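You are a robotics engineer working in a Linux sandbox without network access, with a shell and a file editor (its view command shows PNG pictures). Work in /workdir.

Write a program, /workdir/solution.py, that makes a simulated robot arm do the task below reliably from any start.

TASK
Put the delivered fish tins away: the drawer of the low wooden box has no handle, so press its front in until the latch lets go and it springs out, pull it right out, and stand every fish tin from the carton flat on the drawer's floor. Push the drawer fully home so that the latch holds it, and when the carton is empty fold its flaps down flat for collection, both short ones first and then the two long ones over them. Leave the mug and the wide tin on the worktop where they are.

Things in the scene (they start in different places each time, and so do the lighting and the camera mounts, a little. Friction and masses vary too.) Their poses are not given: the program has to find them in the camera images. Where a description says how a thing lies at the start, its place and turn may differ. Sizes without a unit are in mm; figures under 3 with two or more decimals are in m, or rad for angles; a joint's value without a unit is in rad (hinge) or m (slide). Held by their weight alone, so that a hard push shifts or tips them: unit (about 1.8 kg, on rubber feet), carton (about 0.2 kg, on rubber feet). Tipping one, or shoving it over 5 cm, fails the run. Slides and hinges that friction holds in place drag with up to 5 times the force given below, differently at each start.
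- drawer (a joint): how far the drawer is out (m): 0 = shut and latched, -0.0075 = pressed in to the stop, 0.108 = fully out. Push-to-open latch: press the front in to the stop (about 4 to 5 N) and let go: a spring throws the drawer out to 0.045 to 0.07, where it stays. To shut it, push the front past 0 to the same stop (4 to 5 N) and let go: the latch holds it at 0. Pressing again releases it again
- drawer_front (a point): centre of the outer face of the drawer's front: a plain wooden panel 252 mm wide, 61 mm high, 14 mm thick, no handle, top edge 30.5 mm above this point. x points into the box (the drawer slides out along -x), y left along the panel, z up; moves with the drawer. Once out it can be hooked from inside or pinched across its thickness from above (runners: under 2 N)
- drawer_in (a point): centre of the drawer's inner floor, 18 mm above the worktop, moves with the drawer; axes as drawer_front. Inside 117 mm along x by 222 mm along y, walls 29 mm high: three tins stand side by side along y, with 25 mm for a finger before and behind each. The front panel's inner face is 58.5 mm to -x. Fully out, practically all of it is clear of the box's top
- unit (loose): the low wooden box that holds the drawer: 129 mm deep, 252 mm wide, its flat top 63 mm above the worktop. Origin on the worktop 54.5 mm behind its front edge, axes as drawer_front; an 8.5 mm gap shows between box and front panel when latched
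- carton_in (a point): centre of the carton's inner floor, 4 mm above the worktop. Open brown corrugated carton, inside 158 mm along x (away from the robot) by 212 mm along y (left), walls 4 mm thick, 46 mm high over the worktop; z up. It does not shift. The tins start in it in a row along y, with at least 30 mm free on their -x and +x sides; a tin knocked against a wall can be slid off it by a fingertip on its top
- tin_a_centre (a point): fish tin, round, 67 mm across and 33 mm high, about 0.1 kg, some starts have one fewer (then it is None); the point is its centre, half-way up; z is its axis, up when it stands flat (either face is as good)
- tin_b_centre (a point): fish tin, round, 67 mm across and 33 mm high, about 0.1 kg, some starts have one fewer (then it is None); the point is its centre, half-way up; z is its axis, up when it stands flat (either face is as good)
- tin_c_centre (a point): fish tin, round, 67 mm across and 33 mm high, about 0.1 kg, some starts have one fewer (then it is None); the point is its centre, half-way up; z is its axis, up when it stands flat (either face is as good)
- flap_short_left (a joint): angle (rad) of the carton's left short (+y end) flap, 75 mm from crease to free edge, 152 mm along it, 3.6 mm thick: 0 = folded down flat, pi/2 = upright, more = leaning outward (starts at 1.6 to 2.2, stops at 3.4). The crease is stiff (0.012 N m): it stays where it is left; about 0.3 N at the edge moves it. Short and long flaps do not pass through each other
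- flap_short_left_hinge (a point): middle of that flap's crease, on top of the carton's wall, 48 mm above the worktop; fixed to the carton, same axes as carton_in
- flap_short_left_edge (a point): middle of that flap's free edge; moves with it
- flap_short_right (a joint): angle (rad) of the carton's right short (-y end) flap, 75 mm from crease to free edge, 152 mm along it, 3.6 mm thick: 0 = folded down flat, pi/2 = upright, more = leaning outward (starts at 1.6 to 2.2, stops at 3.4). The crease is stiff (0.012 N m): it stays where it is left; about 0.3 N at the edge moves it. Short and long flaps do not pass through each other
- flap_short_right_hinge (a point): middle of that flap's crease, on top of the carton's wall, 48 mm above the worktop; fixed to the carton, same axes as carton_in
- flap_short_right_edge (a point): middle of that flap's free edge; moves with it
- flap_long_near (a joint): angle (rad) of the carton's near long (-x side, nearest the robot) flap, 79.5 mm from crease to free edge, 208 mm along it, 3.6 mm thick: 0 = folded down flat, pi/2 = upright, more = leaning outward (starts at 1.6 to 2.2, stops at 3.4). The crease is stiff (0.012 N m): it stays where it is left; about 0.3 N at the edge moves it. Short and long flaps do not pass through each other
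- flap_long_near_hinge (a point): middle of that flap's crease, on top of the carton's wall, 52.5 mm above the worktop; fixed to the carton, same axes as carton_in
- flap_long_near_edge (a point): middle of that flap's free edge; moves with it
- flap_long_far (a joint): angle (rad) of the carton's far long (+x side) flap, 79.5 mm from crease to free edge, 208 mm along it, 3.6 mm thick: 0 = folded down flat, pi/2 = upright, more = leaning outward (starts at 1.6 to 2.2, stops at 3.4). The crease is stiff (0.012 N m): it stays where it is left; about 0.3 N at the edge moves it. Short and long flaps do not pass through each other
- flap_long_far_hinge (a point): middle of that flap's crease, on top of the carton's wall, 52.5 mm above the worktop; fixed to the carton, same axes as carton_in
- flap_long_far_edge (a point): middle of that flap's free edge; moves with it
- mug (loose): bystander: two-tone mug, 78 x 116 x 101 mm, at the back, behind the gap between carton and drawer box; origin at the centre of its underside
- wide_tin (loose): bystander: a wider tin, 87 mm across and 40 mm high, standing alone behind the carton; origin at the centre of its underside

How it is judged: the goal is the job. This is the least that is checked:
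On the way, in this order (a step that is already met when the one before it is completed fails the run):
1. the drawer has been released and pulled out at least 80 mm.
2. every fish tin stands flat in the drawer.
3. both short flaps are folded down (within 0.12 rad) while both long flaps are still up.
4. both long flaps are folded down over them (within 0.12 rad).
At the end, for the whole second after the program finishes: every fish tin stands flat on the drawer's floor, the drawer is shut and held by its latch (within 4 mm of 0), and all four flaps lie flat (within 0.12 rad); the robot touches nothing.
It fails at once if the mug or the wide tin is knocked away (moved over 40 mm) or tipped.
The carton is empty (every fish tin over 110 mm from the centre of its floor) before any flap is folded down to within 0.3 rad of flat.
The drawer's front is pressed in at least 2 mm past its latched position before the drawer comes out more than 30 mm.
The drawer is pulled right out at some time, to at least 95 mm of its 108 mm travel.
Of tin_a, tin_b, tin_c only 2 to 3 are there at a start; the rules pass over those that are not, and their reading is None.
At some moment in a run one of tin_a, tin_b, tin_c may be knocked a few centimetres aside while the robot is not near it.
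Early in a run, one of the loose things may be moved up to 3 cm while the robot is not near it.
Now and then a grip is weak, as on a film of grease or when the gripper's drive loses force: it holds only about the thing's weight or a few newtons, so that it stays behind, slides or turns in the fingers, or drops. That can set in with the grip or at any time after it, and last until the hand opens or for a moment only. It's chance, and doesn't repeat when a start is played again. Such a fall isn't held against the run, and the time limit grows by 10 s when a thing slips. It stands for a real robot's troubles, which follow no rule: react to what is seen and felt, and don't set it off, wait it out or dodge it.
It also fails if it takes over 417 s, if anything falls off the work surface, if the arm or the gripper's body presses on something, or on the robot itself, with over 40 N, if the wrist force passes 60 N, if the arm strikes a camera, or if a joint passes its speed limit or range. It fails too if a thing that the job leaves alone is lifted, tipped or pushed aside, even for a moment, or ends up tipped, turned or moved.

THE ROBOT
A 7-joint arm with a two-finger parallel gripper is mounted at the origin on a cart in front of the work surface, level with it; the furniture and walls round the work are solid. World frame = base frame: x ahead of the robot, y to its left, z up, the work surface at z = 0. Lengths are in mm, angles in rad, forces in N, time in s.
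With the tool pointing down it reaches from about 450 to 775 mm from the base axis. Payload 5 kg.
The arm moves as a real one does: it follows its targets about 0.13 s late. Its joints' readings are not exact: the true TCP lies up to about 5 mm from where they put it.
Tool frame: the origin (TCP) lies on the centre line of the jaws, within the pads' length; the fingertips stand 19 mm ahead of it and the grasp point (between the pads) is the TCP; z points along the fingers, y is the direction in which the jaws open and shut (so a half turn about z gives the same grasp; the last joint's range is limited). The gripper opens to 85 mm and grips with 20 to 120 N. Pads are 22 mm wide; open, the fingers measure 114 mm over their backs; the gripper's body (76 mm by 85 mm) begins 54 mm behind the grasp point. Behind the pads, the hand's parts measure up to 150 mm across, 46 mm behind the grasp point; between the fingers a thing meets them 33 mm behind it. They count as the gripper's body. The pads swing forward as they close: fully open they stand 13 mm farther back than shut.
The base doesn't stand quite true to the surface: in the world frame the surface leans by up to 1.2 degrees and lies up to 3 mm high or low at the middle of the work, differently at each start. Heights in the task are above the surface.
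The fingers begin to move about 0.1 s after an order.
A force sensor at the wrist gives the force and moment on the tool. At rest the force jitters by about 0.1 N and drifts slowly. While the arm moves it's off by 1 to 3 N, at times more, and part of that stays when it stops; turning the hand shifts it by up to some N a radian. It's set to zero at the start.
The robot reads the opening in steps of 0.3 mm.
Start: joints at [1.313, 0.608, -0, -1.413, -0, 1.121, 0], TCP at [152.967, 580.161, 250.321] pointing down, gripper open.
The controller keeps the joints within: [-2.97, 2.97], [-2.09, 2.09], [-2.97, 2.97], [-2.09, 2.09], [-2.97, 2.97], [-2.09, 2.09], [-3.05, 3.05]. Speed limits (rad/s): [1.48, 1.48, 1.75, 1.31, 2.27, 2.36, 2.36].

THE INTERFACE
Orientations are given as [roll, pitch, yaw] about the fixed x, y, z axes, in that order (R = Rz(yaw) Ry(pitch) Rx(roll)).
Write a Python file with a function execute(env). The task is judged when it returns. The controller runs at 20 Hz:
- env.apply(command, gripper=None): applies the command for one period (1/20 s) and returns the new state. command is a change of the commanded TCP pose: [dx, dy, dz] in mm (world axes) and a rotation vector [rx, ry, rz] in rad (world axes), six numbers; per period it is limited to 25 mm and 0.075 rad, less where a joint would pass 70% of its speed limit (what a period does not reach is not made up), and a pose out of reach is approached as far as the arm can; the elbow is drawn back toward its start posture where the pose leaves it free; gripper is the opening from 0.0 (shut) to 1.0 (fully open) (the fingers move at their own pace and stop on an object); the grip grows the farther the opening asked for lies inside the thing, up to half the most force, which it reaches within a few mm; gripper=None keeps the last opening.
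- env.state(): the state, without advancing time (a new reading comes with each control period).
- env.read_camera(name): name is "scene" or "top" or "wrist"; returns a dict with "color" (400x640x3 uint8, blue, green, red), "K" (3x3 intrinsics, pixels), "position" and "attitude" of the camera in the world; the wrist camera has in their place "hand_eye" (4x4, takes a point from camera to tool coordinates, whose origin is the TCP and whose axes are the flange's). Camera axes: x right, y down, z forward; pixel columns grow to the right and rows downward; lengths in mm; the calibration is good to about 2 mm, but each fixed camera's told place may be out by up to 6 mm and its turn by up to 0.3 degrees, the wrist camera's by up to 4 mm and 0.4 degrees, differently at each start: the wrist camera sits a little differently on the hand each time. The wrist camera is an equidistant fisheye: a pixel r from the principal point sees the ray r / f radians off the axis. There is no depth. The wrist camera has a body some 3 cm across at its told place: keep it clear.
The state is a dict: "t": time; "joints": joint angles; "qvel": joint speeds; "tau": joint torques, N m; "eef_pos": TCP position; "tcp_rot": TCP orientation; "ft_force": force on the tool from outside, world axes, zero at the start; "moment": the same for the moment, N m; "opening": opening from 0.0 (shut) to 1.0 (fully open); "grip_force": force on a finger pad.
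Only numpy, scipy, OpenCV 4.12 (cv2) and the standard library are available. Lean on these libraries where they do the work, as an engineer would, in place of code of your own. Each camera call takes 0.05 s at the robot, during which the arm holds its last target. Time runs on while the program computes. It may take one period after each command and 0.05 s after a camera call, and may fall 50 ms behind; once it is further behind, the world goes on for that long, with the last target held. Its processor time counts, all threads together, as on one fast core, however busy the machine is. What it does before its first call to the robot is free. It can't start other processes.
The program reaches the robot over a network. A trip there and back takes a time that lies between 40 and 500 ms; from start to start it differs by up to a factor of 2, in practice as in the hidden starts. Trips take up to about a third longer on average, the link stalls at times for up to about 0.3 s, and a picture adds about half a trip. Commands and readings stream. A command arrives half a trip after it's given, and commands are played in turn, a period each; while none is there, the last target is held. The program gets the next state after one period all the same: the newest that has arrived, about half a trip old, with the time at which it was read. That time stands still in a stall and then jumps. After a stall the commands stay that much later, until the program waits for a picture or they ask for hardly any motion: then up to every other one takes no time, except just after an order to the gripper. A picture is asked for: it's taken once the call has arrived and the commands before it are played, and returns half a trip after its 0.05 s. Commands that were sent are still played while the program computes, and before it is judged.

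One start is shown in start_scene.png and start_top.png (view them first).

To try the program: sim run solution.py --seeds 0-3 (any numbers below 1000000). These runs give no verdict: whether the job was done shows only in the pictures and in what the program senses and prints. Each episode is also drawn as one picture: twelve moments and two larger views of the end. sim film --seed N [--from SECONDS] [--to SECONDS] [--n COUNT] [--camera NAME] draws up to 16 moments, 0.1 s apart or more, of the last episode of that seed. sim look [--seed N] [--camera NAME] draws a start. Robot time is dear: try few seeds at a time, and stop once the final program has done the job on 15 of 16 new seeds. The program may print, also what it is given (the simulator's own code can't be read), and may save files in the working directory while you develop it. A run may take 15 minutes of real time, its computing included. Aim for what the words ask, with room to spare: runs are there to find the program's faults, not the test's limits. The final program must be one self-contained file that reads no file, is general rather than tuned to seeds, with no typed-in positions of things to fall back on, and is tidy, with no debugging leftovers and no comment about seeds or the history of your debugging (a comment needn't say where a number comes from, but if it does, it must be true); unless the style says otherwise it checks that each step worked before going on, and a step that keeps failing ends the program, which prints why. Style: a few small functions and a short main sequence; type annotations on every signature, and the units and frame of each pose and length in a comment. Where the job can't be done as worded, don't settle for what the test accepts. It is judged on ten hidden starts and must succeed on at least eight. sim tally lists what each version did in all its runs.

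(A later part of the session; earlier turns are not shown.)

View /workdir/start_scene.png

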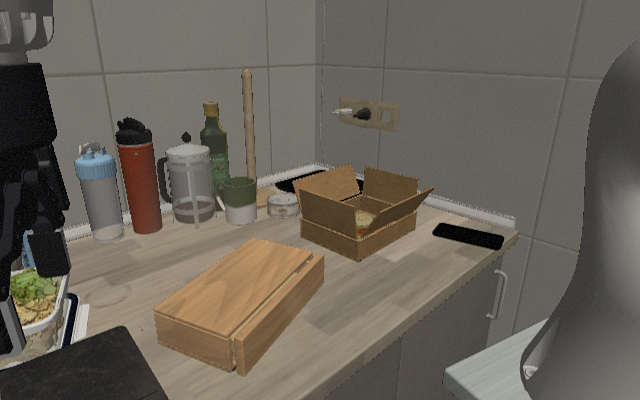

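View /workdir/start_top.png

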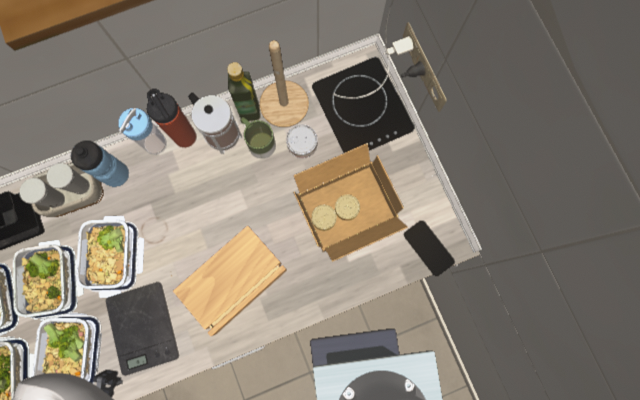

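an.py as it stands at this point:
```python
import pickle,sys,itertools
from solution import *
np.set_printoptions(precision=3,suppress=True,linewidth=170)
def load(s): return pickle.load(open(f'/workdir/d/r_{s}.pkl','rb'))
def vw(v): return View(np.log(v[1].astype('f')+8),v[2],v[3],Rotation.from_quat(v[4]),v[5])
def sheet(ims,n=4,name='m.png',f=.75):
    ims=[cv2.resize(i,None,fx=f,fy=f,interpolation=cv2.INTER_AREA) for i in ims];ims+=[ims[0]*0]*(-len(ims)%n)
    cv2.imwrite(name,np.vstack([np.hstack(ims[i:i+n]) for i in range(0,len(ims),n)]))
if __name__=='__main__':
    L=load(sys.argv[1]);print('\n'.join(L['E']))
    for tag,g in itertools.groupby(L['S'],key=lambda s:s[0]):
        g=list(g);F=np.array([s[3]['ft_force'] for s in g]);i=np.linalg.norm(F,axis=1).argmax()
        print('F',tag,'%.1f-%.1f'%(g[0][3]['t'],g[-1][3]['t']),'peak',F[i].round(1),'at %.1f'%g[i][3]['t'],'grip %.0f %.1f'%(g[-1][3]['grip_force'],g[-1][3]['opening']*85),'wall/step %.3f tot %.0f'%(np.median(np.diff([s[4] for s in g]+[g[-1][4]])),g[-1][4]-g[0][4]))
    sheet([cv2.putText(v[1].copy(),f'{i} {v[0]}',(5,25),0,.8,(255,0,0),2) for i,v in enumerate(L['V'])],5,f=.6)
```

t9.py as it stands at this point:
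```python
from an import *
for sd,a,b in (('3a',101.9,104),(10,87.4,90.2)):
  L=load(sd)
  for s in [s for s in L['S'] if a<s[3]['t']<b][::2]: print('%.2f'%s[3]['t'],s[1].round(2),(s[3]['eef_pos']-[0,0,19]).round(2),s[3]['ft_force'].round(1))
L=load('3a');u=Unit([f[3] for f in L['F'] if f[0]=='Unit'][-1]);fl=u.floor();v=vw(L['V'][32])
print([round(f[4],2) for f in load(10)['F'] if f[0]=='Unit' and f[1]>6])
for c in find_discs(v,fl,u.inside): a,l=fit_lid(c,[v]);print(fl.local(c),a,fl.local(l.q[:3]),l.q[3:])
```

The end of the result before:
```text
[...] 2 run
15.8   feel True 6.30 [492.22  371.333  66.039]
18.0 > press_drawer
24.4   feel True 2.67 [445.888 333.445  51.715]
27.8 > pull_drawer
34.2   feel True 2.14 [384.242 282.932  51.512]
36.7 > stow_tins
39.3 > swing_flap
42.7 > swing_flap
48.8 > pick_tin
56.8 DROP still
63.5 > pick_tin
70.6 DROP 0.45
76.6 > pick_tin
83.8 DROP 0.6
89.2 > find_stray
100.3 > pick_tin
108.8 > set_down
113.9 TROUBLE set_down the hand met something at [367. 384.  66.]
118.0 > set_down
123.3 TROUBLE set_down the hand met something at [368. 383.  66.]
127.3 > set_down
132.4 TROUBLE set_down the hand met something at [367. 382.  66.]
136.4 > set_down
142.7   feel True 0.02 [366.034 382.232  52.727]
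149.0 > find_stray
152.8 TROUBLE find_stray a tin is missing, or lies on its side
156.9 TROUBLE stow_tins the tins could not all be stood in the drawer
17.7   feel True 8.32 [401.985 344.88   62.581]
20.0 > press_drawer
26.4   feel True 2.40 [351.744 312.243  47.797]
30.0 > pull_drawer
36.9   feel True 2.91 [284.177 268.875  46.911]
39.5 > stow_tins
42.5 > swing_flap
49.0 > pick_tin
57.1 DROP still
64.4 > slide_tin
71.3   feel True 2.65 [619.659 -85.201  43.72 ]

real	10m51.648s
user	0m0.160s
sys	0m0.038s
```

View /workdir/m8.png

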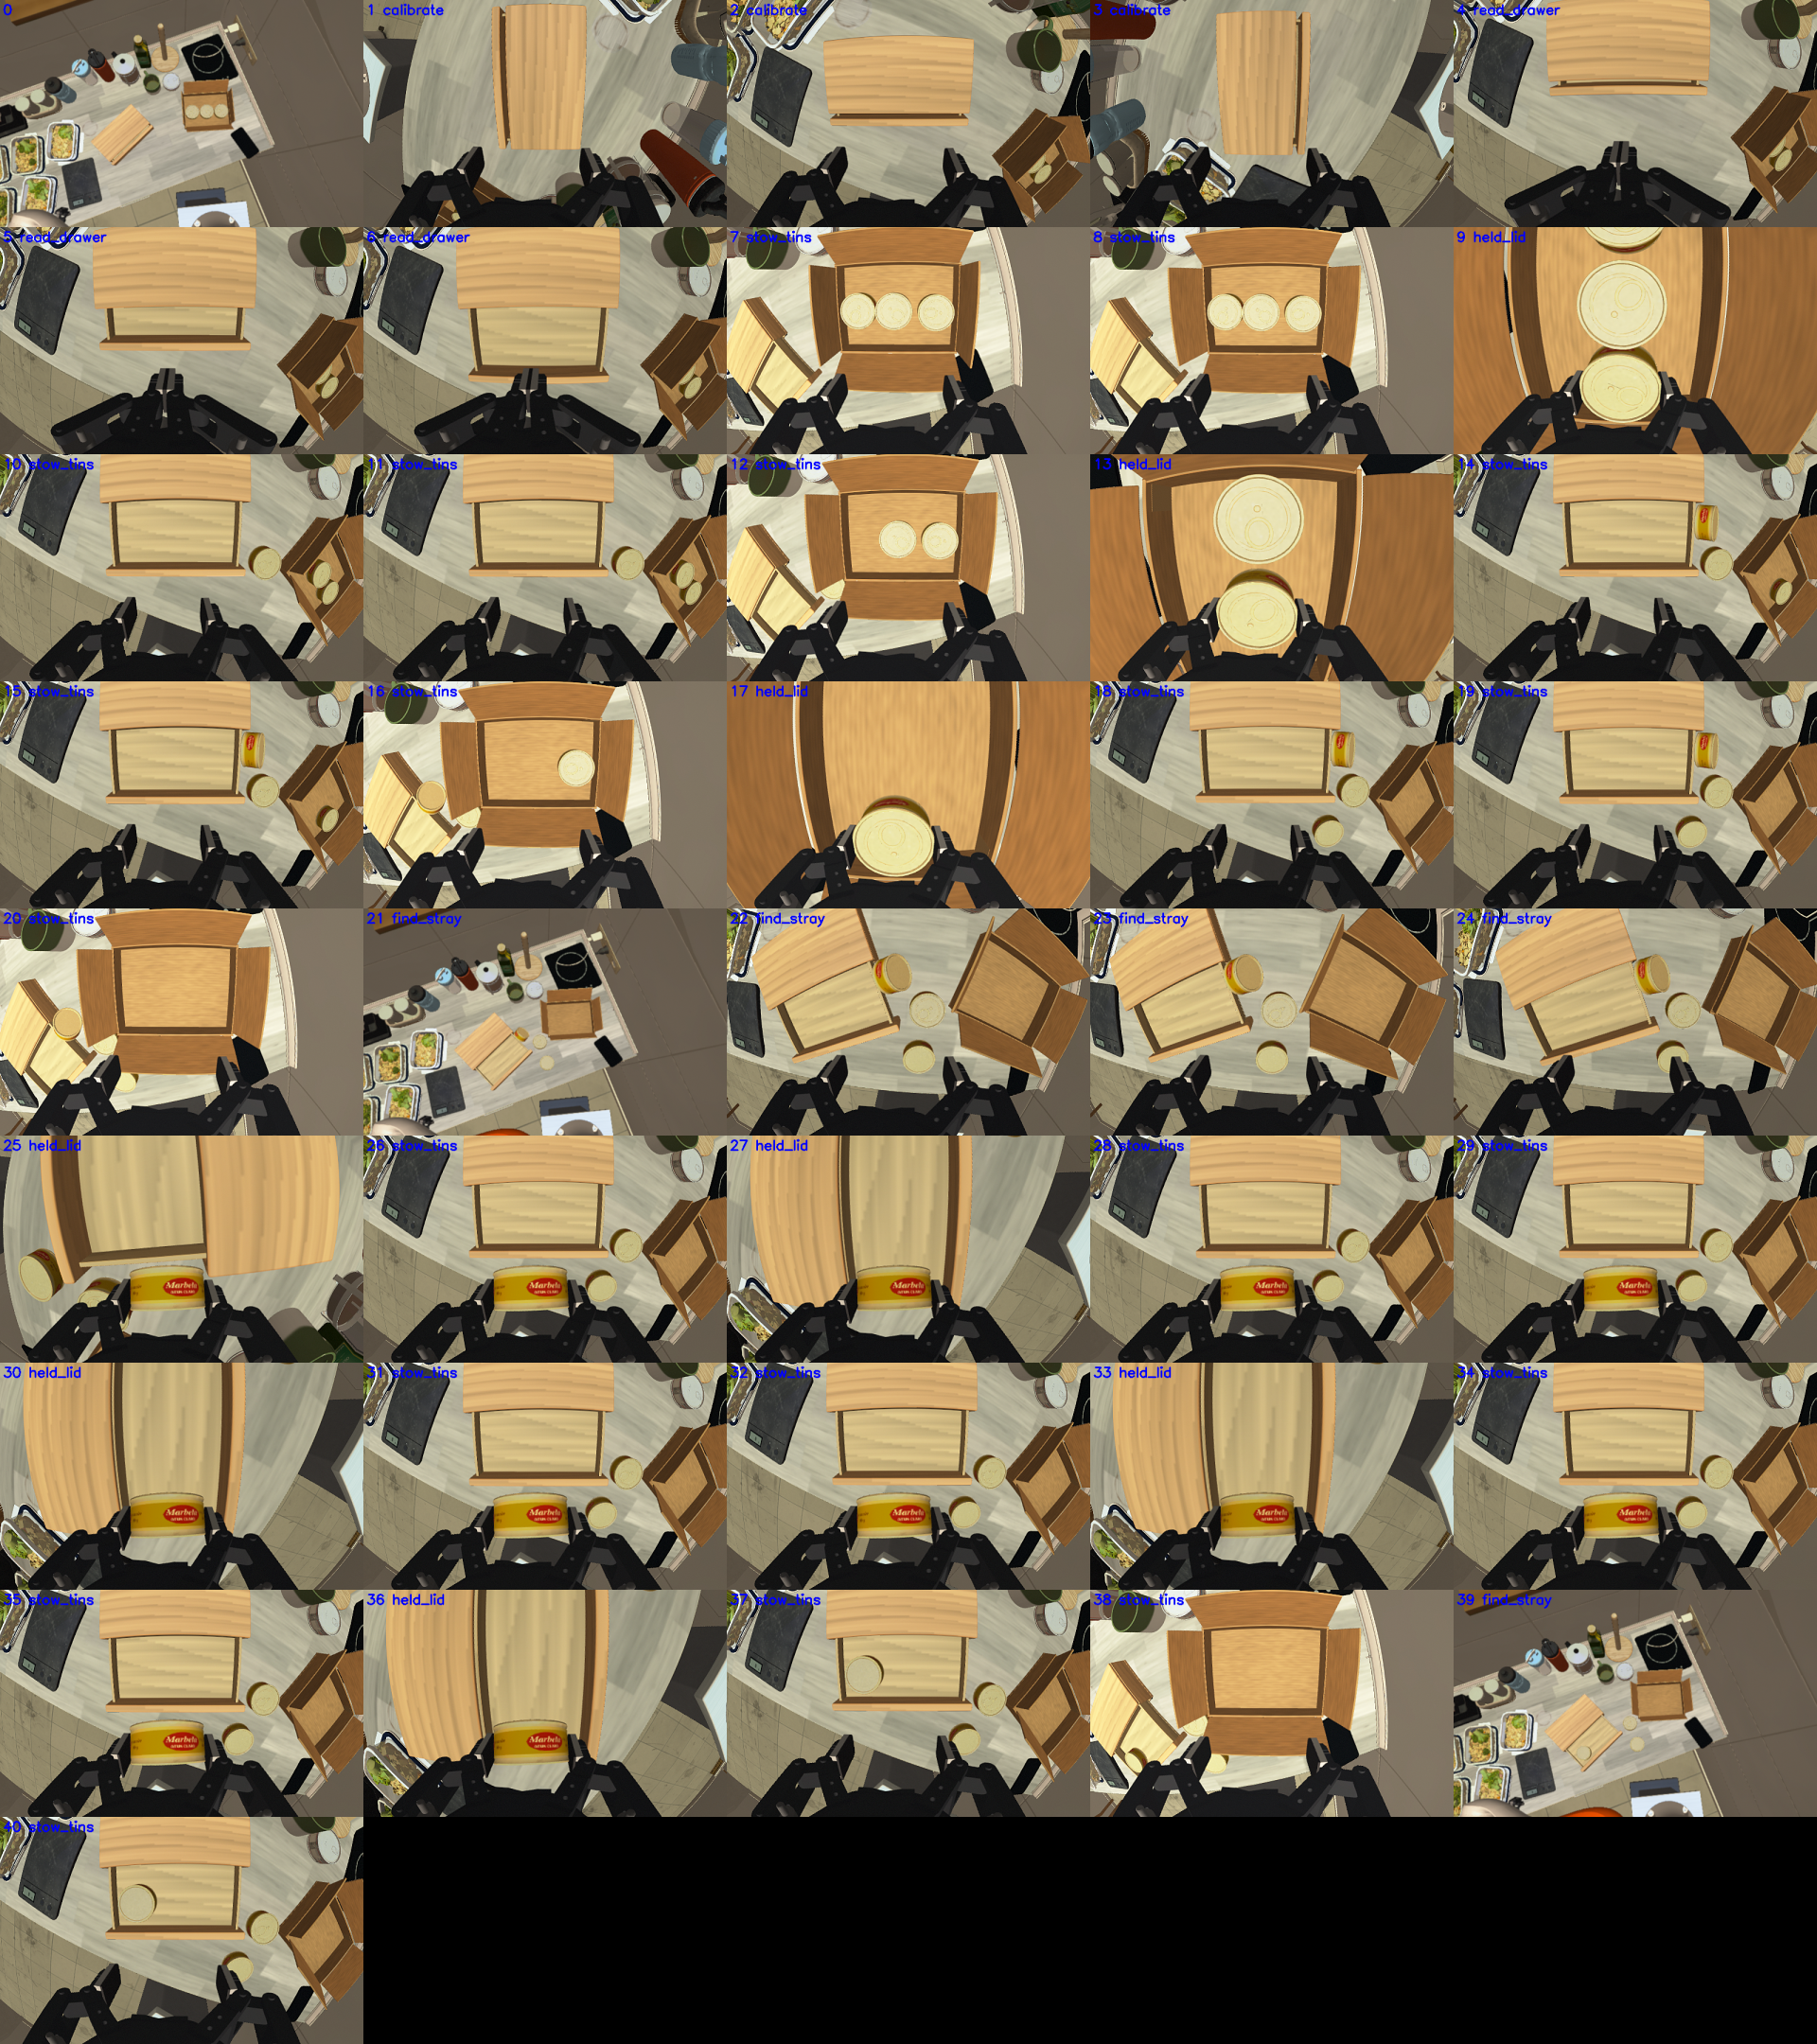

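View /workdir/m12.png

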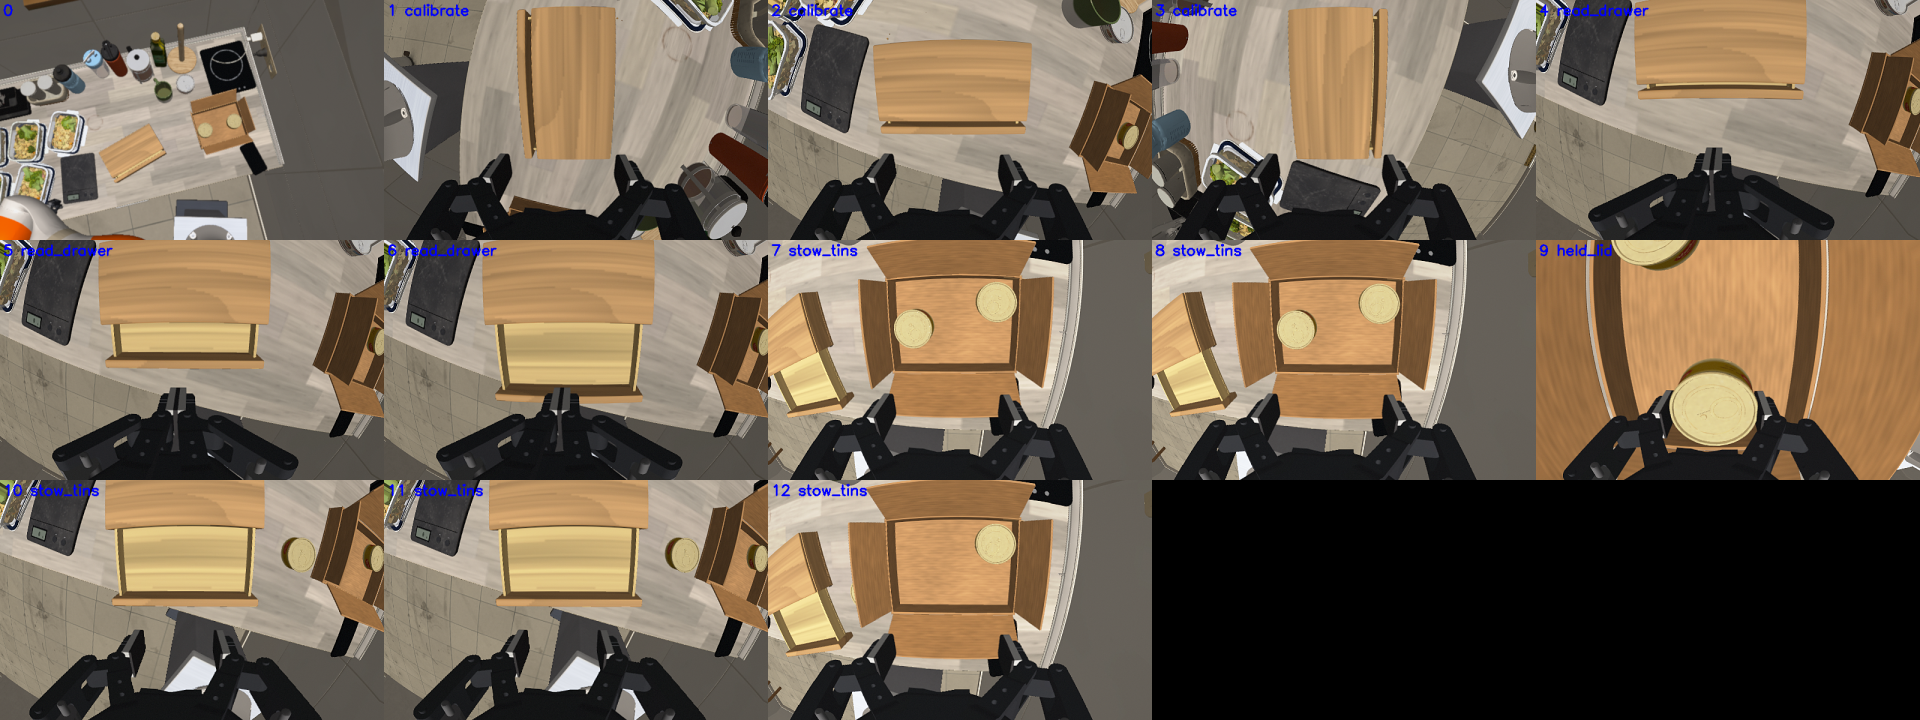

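```bash
cd /workdir; export OMP_NUM_THREADS=1; cp d/r_8.pkl d/r_8a.pkl; cp d/r_12.pkl d/r_12a.pkl; cat > t9.py <<'E'
from an import *
L=load('12a');print('\n'.join(L['E'][-8:]))
for s in [s for s in L['S'] if 67<s[3]['t']][::2]: print('%.2f'%s[3]['t'],s[1].round(2),(s[3]['eef_pos']-[0,0,19]).round(2),s[3]['ft_force'].round(1),s[3]['moment'].round(2))
for sd,ii in (('8a',(22,23,24,37)),('12a',(10,)),('3a',(2,32))):
  L=load(sd);u=Unit([f[3] for f in L['F'] if f[0]=='Unit'][-1]);fl=Thing([*u.world([0,-180,0]),*u.q[3:6]])
  for i in ii:
    v=vw(L['V'][i])
    for c in find_discs(v,fl,(250,200)):
        try: a,l=fit_lid(c,[v])
        except Trouble: print('T');continue
        if a>.5: print(sd,i,fl.local(c),round(a,2),fl.local(l.q[:3]),l.q[3:],l.colour(v)-np.median(v.image,(0,1)))
E
python3 t9.py; sim film --seed 12 --from 70 --to 73.2 --n 4 --camera wrist;  sim film --seed 12 --from 70 --to 73.2 --n 4 --camera scene
```

```text
61.3   fit Lid v11 1 0.33 [394.372 240.904  46.203  -0.571   0.126   0.   ] 
61.3   fit Lid v11 1 0.30 [397.635 237.982  45.164  -0.108   0.505   0.   ] 
61.3   fit Lid v11 1 0.25 [389.694 242.438  57.135  -0.032  -0.441   0.   ] 
64.4   fit Carton v12 1 0.91 [562.694 -28.508   5.368  -0.013  -0.015   0.314   1.941   1.853   2.05    2.097] 
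64.4   fit Lid v12 1 1.00 [619.683 -85.516  42.141  -0.03   -0.025   0.   ] 
64.4   fit Lid v12 1 1.00 [619.596 -85.2    43.871  -0.013  -0.015   0.314] 
64.4 > slide_tin
71.3   feel True 2.65 [619.659 -85.201  43.72 ]
67.04 [619.6  -85.2   46.37] [619.58 -85.19  59.99] [-0.6  0.4 -0.3] [-0.01 -0.03  0.02]
67.15 [619.6  -85.2   46.37] [619.51 -85.18  51.28] [-0.6  0.3  0.4] [ 0.01 -0.05  0.02]
67.24 [619.6  -85.2   46.37] [619.51 -85.16  47.76] [-1.   1.   0.6] [-0.03 -0.04  0.03]
67.35 [619.6  -85.2   46.37] [619.57 -85.18  46.64] [-1.   0.7  0.9] [-0.04 -0.03  0.04]
67.44 [619.6  -85.2   46.37] [619.6  -85.19  46.46] [-1.   0.8  1.3] [-0.05 -0.03  0.02]
67.54 [619.6  -85.2   46.32] [619.61 -85.2   46.42] [-1.   0.7  1.1] [-0.04 -0.02  0.02]
67.64 [619.6  -85.2   46.22] [619.62 -85.2   46.41] [-0.8  0.8  1. ] [-0.04 -0.02  0.01]
67.75 [619.6  -85.2   46.12] [619.62 -85.19  46.4 ] [-1.1  0.9  0.8] [-0.05 -0.02  0.02]
67.84 [619.6  -85.2   46.02] [619.6  -85.21  46.4 ] [-0.7  0.9  1. ] [-0.04 -0.02  0.02]
67.94 [619.6  -85.2   45.92] [619.62 -85.2   46.39] [-0.9  0.8  0.9] [-0.04 -0.02  0.02]
68.05 [619.6  -85.2   45.82] [619.62 -85.19  46.31] [-0.8  0.9  1. ] [-0.05 -0.01  0.02]
68.15 [619.6  -85.2   45.72] [619.62 -85.2   46.23] [-0.7  0.8  1.1] [-0.05 -0.02  0.03]
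68.24 [619.6  -85.2   45.62] [619.62 -85.2   46.13] [-0.7  0.7  1.2] [-0.05 -0.02  0.02]
68.34 [619.6  -85.2   45.52] [619.62 -85.19  46.03] [-0.6  0.8  0.9] [-0.04 -0.03  0.03]
68.45 [619.6  -85.2   45.42] [619.62 -85.19  45.93] [-0.7  0.7  0.8] [-0.03 -0.02  0.01]
68.54 [619.6  -85.2   45.32] [619.62 -85.2   45.84] [-0.7  0.6  1.1] [-0.04 -0.02  0.02]
68.65 [619.6  -85.2   45.22] [619.62 -85.19  45.72] [-0.5  0.6  0.8] [-0.04 -0.01  0.02]
68.75 [619.6  -85.2   45.12] [619.63 -85.18  45.63] [-0.8  0.3  0.7] [-0.04 -0.02  0.01]
68.85 [619.6  -85.2   45.02] [619.63 -85.19  45.53] [-0.7  0.4  0.9] [-0.05 -0.02  0.02]
68.95 [619.6  -85.2   44.92] [619.62 -85.19  45.42] [-0.6  0.5  0.9] [-0.04 -0.03  0.01]
69.05 [619.6  -85.2   44.82] [619.63 -85.18  45.33] [-0.5  0.5  1. ] [-0.04 -0.02  0.01]
69.15 [619.6  -85.2   44.72] [619.62 -85.19  45.22] [-0.5  0.4  0.9] [-0.04 -0.02  0.01]
69.25 [619.6  -85.2   44.62] [619.63 -85.19  45.12] [-0.4  0.3  0.9] [-0.03 -0.02  0.01]
69.35 [619.6  -85.2   44.52] [619.63 -85.18  45.03] [-0.5  0.3  0.7] [-0.02 -0.02  0.02]
69.44 [619.6  -85.2   44.42] [619.62 -85.19  44.93] [-0.4  0.3  0.8] [-0.03 -0.01  0.01]
69.55 [619.6  -85.2   44.32] [619.63 -85.19  44.83] [-0.5  0.4  1. ] [-0.04 -0.02  0.01]
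69.64 [619.6  -85.2   44.22] [619.62 -85.19  44.73] [-0.5  0.5  0.7] [-0.03 -0.01  0.02]
69.75 [619.6  -85.2   44.12] [619.63 -85.19  44.63] [-0.5  0.6  0.9] [-0.04 -0.01  0.01]
69.84 [619.6  -85.2   44.02] [619.63 -85.19  44.54] [-0.5  0.6  0.9] [-0.03 -0.01  0.01]
69.92 [619.6  -85.2   43.92] [619.63 -85.19  44.45] [-0.7  0.5  0.9] [-0.05 -0.01  0.01]
70.04 [619.6  -85.2   43.82] [619.62 -85.19  44.33] [-0.8  0.8  0.9] [-0.04 -0.02  0.01]
70.15 [619.6  -85.2   43.72] [619.62 -85.19  44.22] [-0.6  0.7  0.7] [-0.03 -0.04  0.02]
70.25 [619.6  -85.2   43.62] [619.62 -85.18  44.13] [-0.7  0.7  1. ] [-0.06 -0.02  0.01]
70.35 [619.6  -85.2   43.52] [619.62 -85.19  44.03] [-0.6  0.6  1.1] [-0.06 -0.03  0.02]
70.44 [619.6  -85.2   43.42] [619.62 -85.19  43.93] [-0.7  0.6  0.7] [-0.06 -0.02  0.02]
70.54 [619.6  -85.2   43.32] [619.62 -85.19  43.84] [-0.6  0.4  1.2] [-0.07 -0.01  0.01]
70.65 [619.6  -85.2   43.22] [619.64 -85.19  43.77] [-1.2  0.5  2.8] [-0.05  0.07  0.01]
70.75 [619.6  -85.2   43.12] [619.66 -85.2   43.72] [-1.8  0.5  4.7] [-0.02  0.17  0.02]
70.85 [619.66 -85.2   43.72] [619.68 -85.2   43.69] [-2.2  0.7  6.7] [-0.01  0.28  0.03]
70.94 [619.66 -85.2   43.72] [619.7  -85.2   43.65] [-2.5  0.9  9. ] [0.01 0.4  0.  ]
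71.04 [619.66 -85.2   43.72] [619.71 -85.2   43.62] [-3.2  0.9 11.1] [0.03 0.54 0.01]
71.14 [619.66 -85.2   43.72] [619.73 -85.21  43.59] [-3.9  1.1 13. ] [0.05 0.68 0.02]
71.24 [619.66 -85.2   43.72] [619.68 -85.19  43.73] [-2.3  0.9  4.6] [ 0.03  0.34 -0.01]
71.35 [619.66 -85.2   43.71] [619.66 -85.18  43.78] [-1.7  0.8  2.4] [0.01 0.2  0.  ]
71.44 [619.66 -85.2   43.63] [619.65 -85.19  43.78] [-1.5  0.8  2.2] [0.01 0.17 0.  ]
71.54 [619.22 -85.34  43.54] [619.66 -85.19  43.78] [-1.4  0.8  2.4] [0.01 0.17 0.01]
71.65 [618.1  -85.71  43.43] [619.65 -85.19  43.78] [-1.4  0.7  2.1] [0.01 0.17 0.01]
71.75 [616.3  -86.29  43.35] [619.66 -85.19  43.78] [-1.7  0.8  2.2] [0.   0.17 0.01]
71.85 [613.95 -87.06  43.31] [619.67 -85.19  43.76] [-1.5  0.8  3.2] [-0.02  0.19  0.01]
71.95 [611.58 -87.83  43.27] [619.59 -85.24  43.73] [0.2 1.3 3.7] [ 0.14 -0.18  0.03]
72.04 [609.2  -88.6   43.23] [619.22 -85.36  43.73] [2.8 2.2 3.7] [ 0.21 -0.66  0.04]
72.14 [606.82 -89.37  43.19] [618.04 -85.77  43.69] [2.7 2.3 5.3] [ 0.25 -0.83  0.04]
72.24 [604.44 -90.14  43.15] [616.12 -86.39  43.62] [4.5 2.4 5.7] [ 0.34 -1.17  0.04]
72.34 [602.07 -90.92  43.12] [613.88 -87.14  43.59] [2.6 1.5 4.5] [ 0.26 -0.78  0.06]
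72.45 [599.69 -91.69  43.08] [611.43 -87.96  43.61] [0.2 1.4 2.9] [ 0.06 -0.43  0.04]
72.55 [597.31 -92.46  43.04] [608.96 -88.75  43.53] [2.8 1.5 6. ] [ 0.18 -1.06  0.04]
72.65 [594.93 -93.23  43.  ] [607.46 -89.38  43.95] [8.3 2.7 9.6] [ 0.37 -1.21  0.02]
72.75 [592.56 -94.01  42.96] [604.57 -90.29  43.63] [ 7.3  3.9 12.7] [ 0.61 -1.75  0.02]
72.85 [590.18 -94.78  42.92] [603.01 -90.9   44.09] [12.   5.4 22. ] [ 1.17 -2.89  0.04]
72.94 [587.84 -95.54  42.89] [601.55 -91.49  44.52] [15.8  7.6 31. ] [ 1.57 -3.78  0.03]
8a 22 [-255.5   40.5   33. ] 0.84 [-268.73    43.165   30.663] [0.007 0.002 0.   ] [0.414 0.314 0.22 ]
8a 22 [-247.5  -81.5   33. ] 0.53 [-247.867  -82.861   37.185] [-0.515 -0.12   0.   ] [-0.614 -0.462 -0.23 ]
8a 22 [-87.5  34.5  33. ] 0.93 [-87.611  27.706  43.663] [-0.553 -0.501  0.   ] [0.023 0.058 0.098]
8a 23 [-255.5   38.5   33. ] 0.81 [-266.904   42.757   33.419] [ 0.006 -0.024  0.   ] [0.463 0.327 0.237]
8a 23 [-87.5  34.5  33. ] 0.97 [-87.618  27.689  43.218] [-0.435 -0.408  0.   ] [0.069 0.072 0.115]
8a 24 [-255.5   44.5   33. ] 0.61 [-267.504   43.085   33.386] [ 0.001 -0.032  0.   ] [0.204 0.273 0.179]
8a 24 [-87.5  34.5  33. ] 0.65 [-85.363  40.385  57.638] [-0.492 -0.201  0.   ] [-0.18   0.027  0.085]
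8a 37 [-253.5   52.5   33. ] 0.78 [-268.417   41.912   32.718] [0.012 0.002 0.   ] [0.191 0.282 0.233]
8a 37 [-173.5   -3.5   33. ] 0.94 [-173.125   -4.902   32.044] [-0.002  0.007  0.   ] [0.19  0.278 0.232]
8a 37 [  14.5 -129.5   33. ] 0.67 [  17.192 -129.357   17.666] [0.23  0.306 0.   ] [-0.308 -0.388 -0.37 ]
8a 37 [  26.5 -163.5   33. ] 0.62 [  27.396 -158.089   46.253] [-0.261 -0.154  0.   ] [0.52  0.33  0.205]
12a 10 [-93.5 -43.5  33. ] 0.97 [-93.323 -43.069  32.547] [-0.053 -0.021  0.   ] [0.201 0.267 0.274]
3a 2 [-233.5 -173.5   33. ] 0.87 [-230.195 -169.832   34.946] [-0.058 -0.018  0.   ] [0.13  0.215 0.231]
3a 2 [-191.5 -113.5   33. ] 0.72 [-192.787 -115.438   38.084] [ 0.177 -0.033  0.   ] [0.136 0.221 0.237]
3a 2 [  -9.5 -197.5   33. ] 0.66 [  -5.63  -185.854   53.167] [-0.201 -0.083  0.   ] [0.498 0.283 0.221]
3a 2 [ 46.5 -49.5  33. ] 0.52 [ 54.631 -69.063  31.739] [ 0.517 -0.099  0.   ] [-1.156 -1.049 -1.247]
3a 2 [  54.5 -151.5   33. ] 0.56 [  64.266 -144.281   36.773] [-0.16   0.218  0.   ] [-1.138 -1.014 -1.2  ]
3a 32 [-125.5  110.5   33. ] 0.96 [-123.557  112.675   37.281] [-0.63  -0.013  0.   ] [0.344 0.469 0.401]
3a 32 [-79.5 188.5  33. ] 0.77 [-82.125 183.508  87.923] [ 0.084 -0.177  0.   ] [0.197 0.371 0.373]
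3a 32 [  -1.5 -205.5   33. ] 0.58 [   2.683 -207.96    29.009] [ 0.238 -0.248  0.   ] [0.534 0.408 0.347]
3a 32 [ 36.5 -53.5  33. ] 0.61 [ 35.71  -50.478  36.27 ] [-0.045  0.011  0.   ] [-0.267 -0.359 -0.448]
3a 32 [ 48.5 -79.5  33. ] 0.78 [ 49.671 -73.743  37.251] [0.073 0.118 0.   ] [-1.106 -0.908 -1.102]
3a 32 [  72.5 -155.5   33. ] 0.68 [  73.55  -150.351   37.867] [ 0.01  -0.023  0.   ] [-1.105 -0.897 -1.078]
picture: /workdir/pics/part_0_12.png
picture: /workdir/pics/part_1_12.png
```

View /workdir/pics/part_0_12.png

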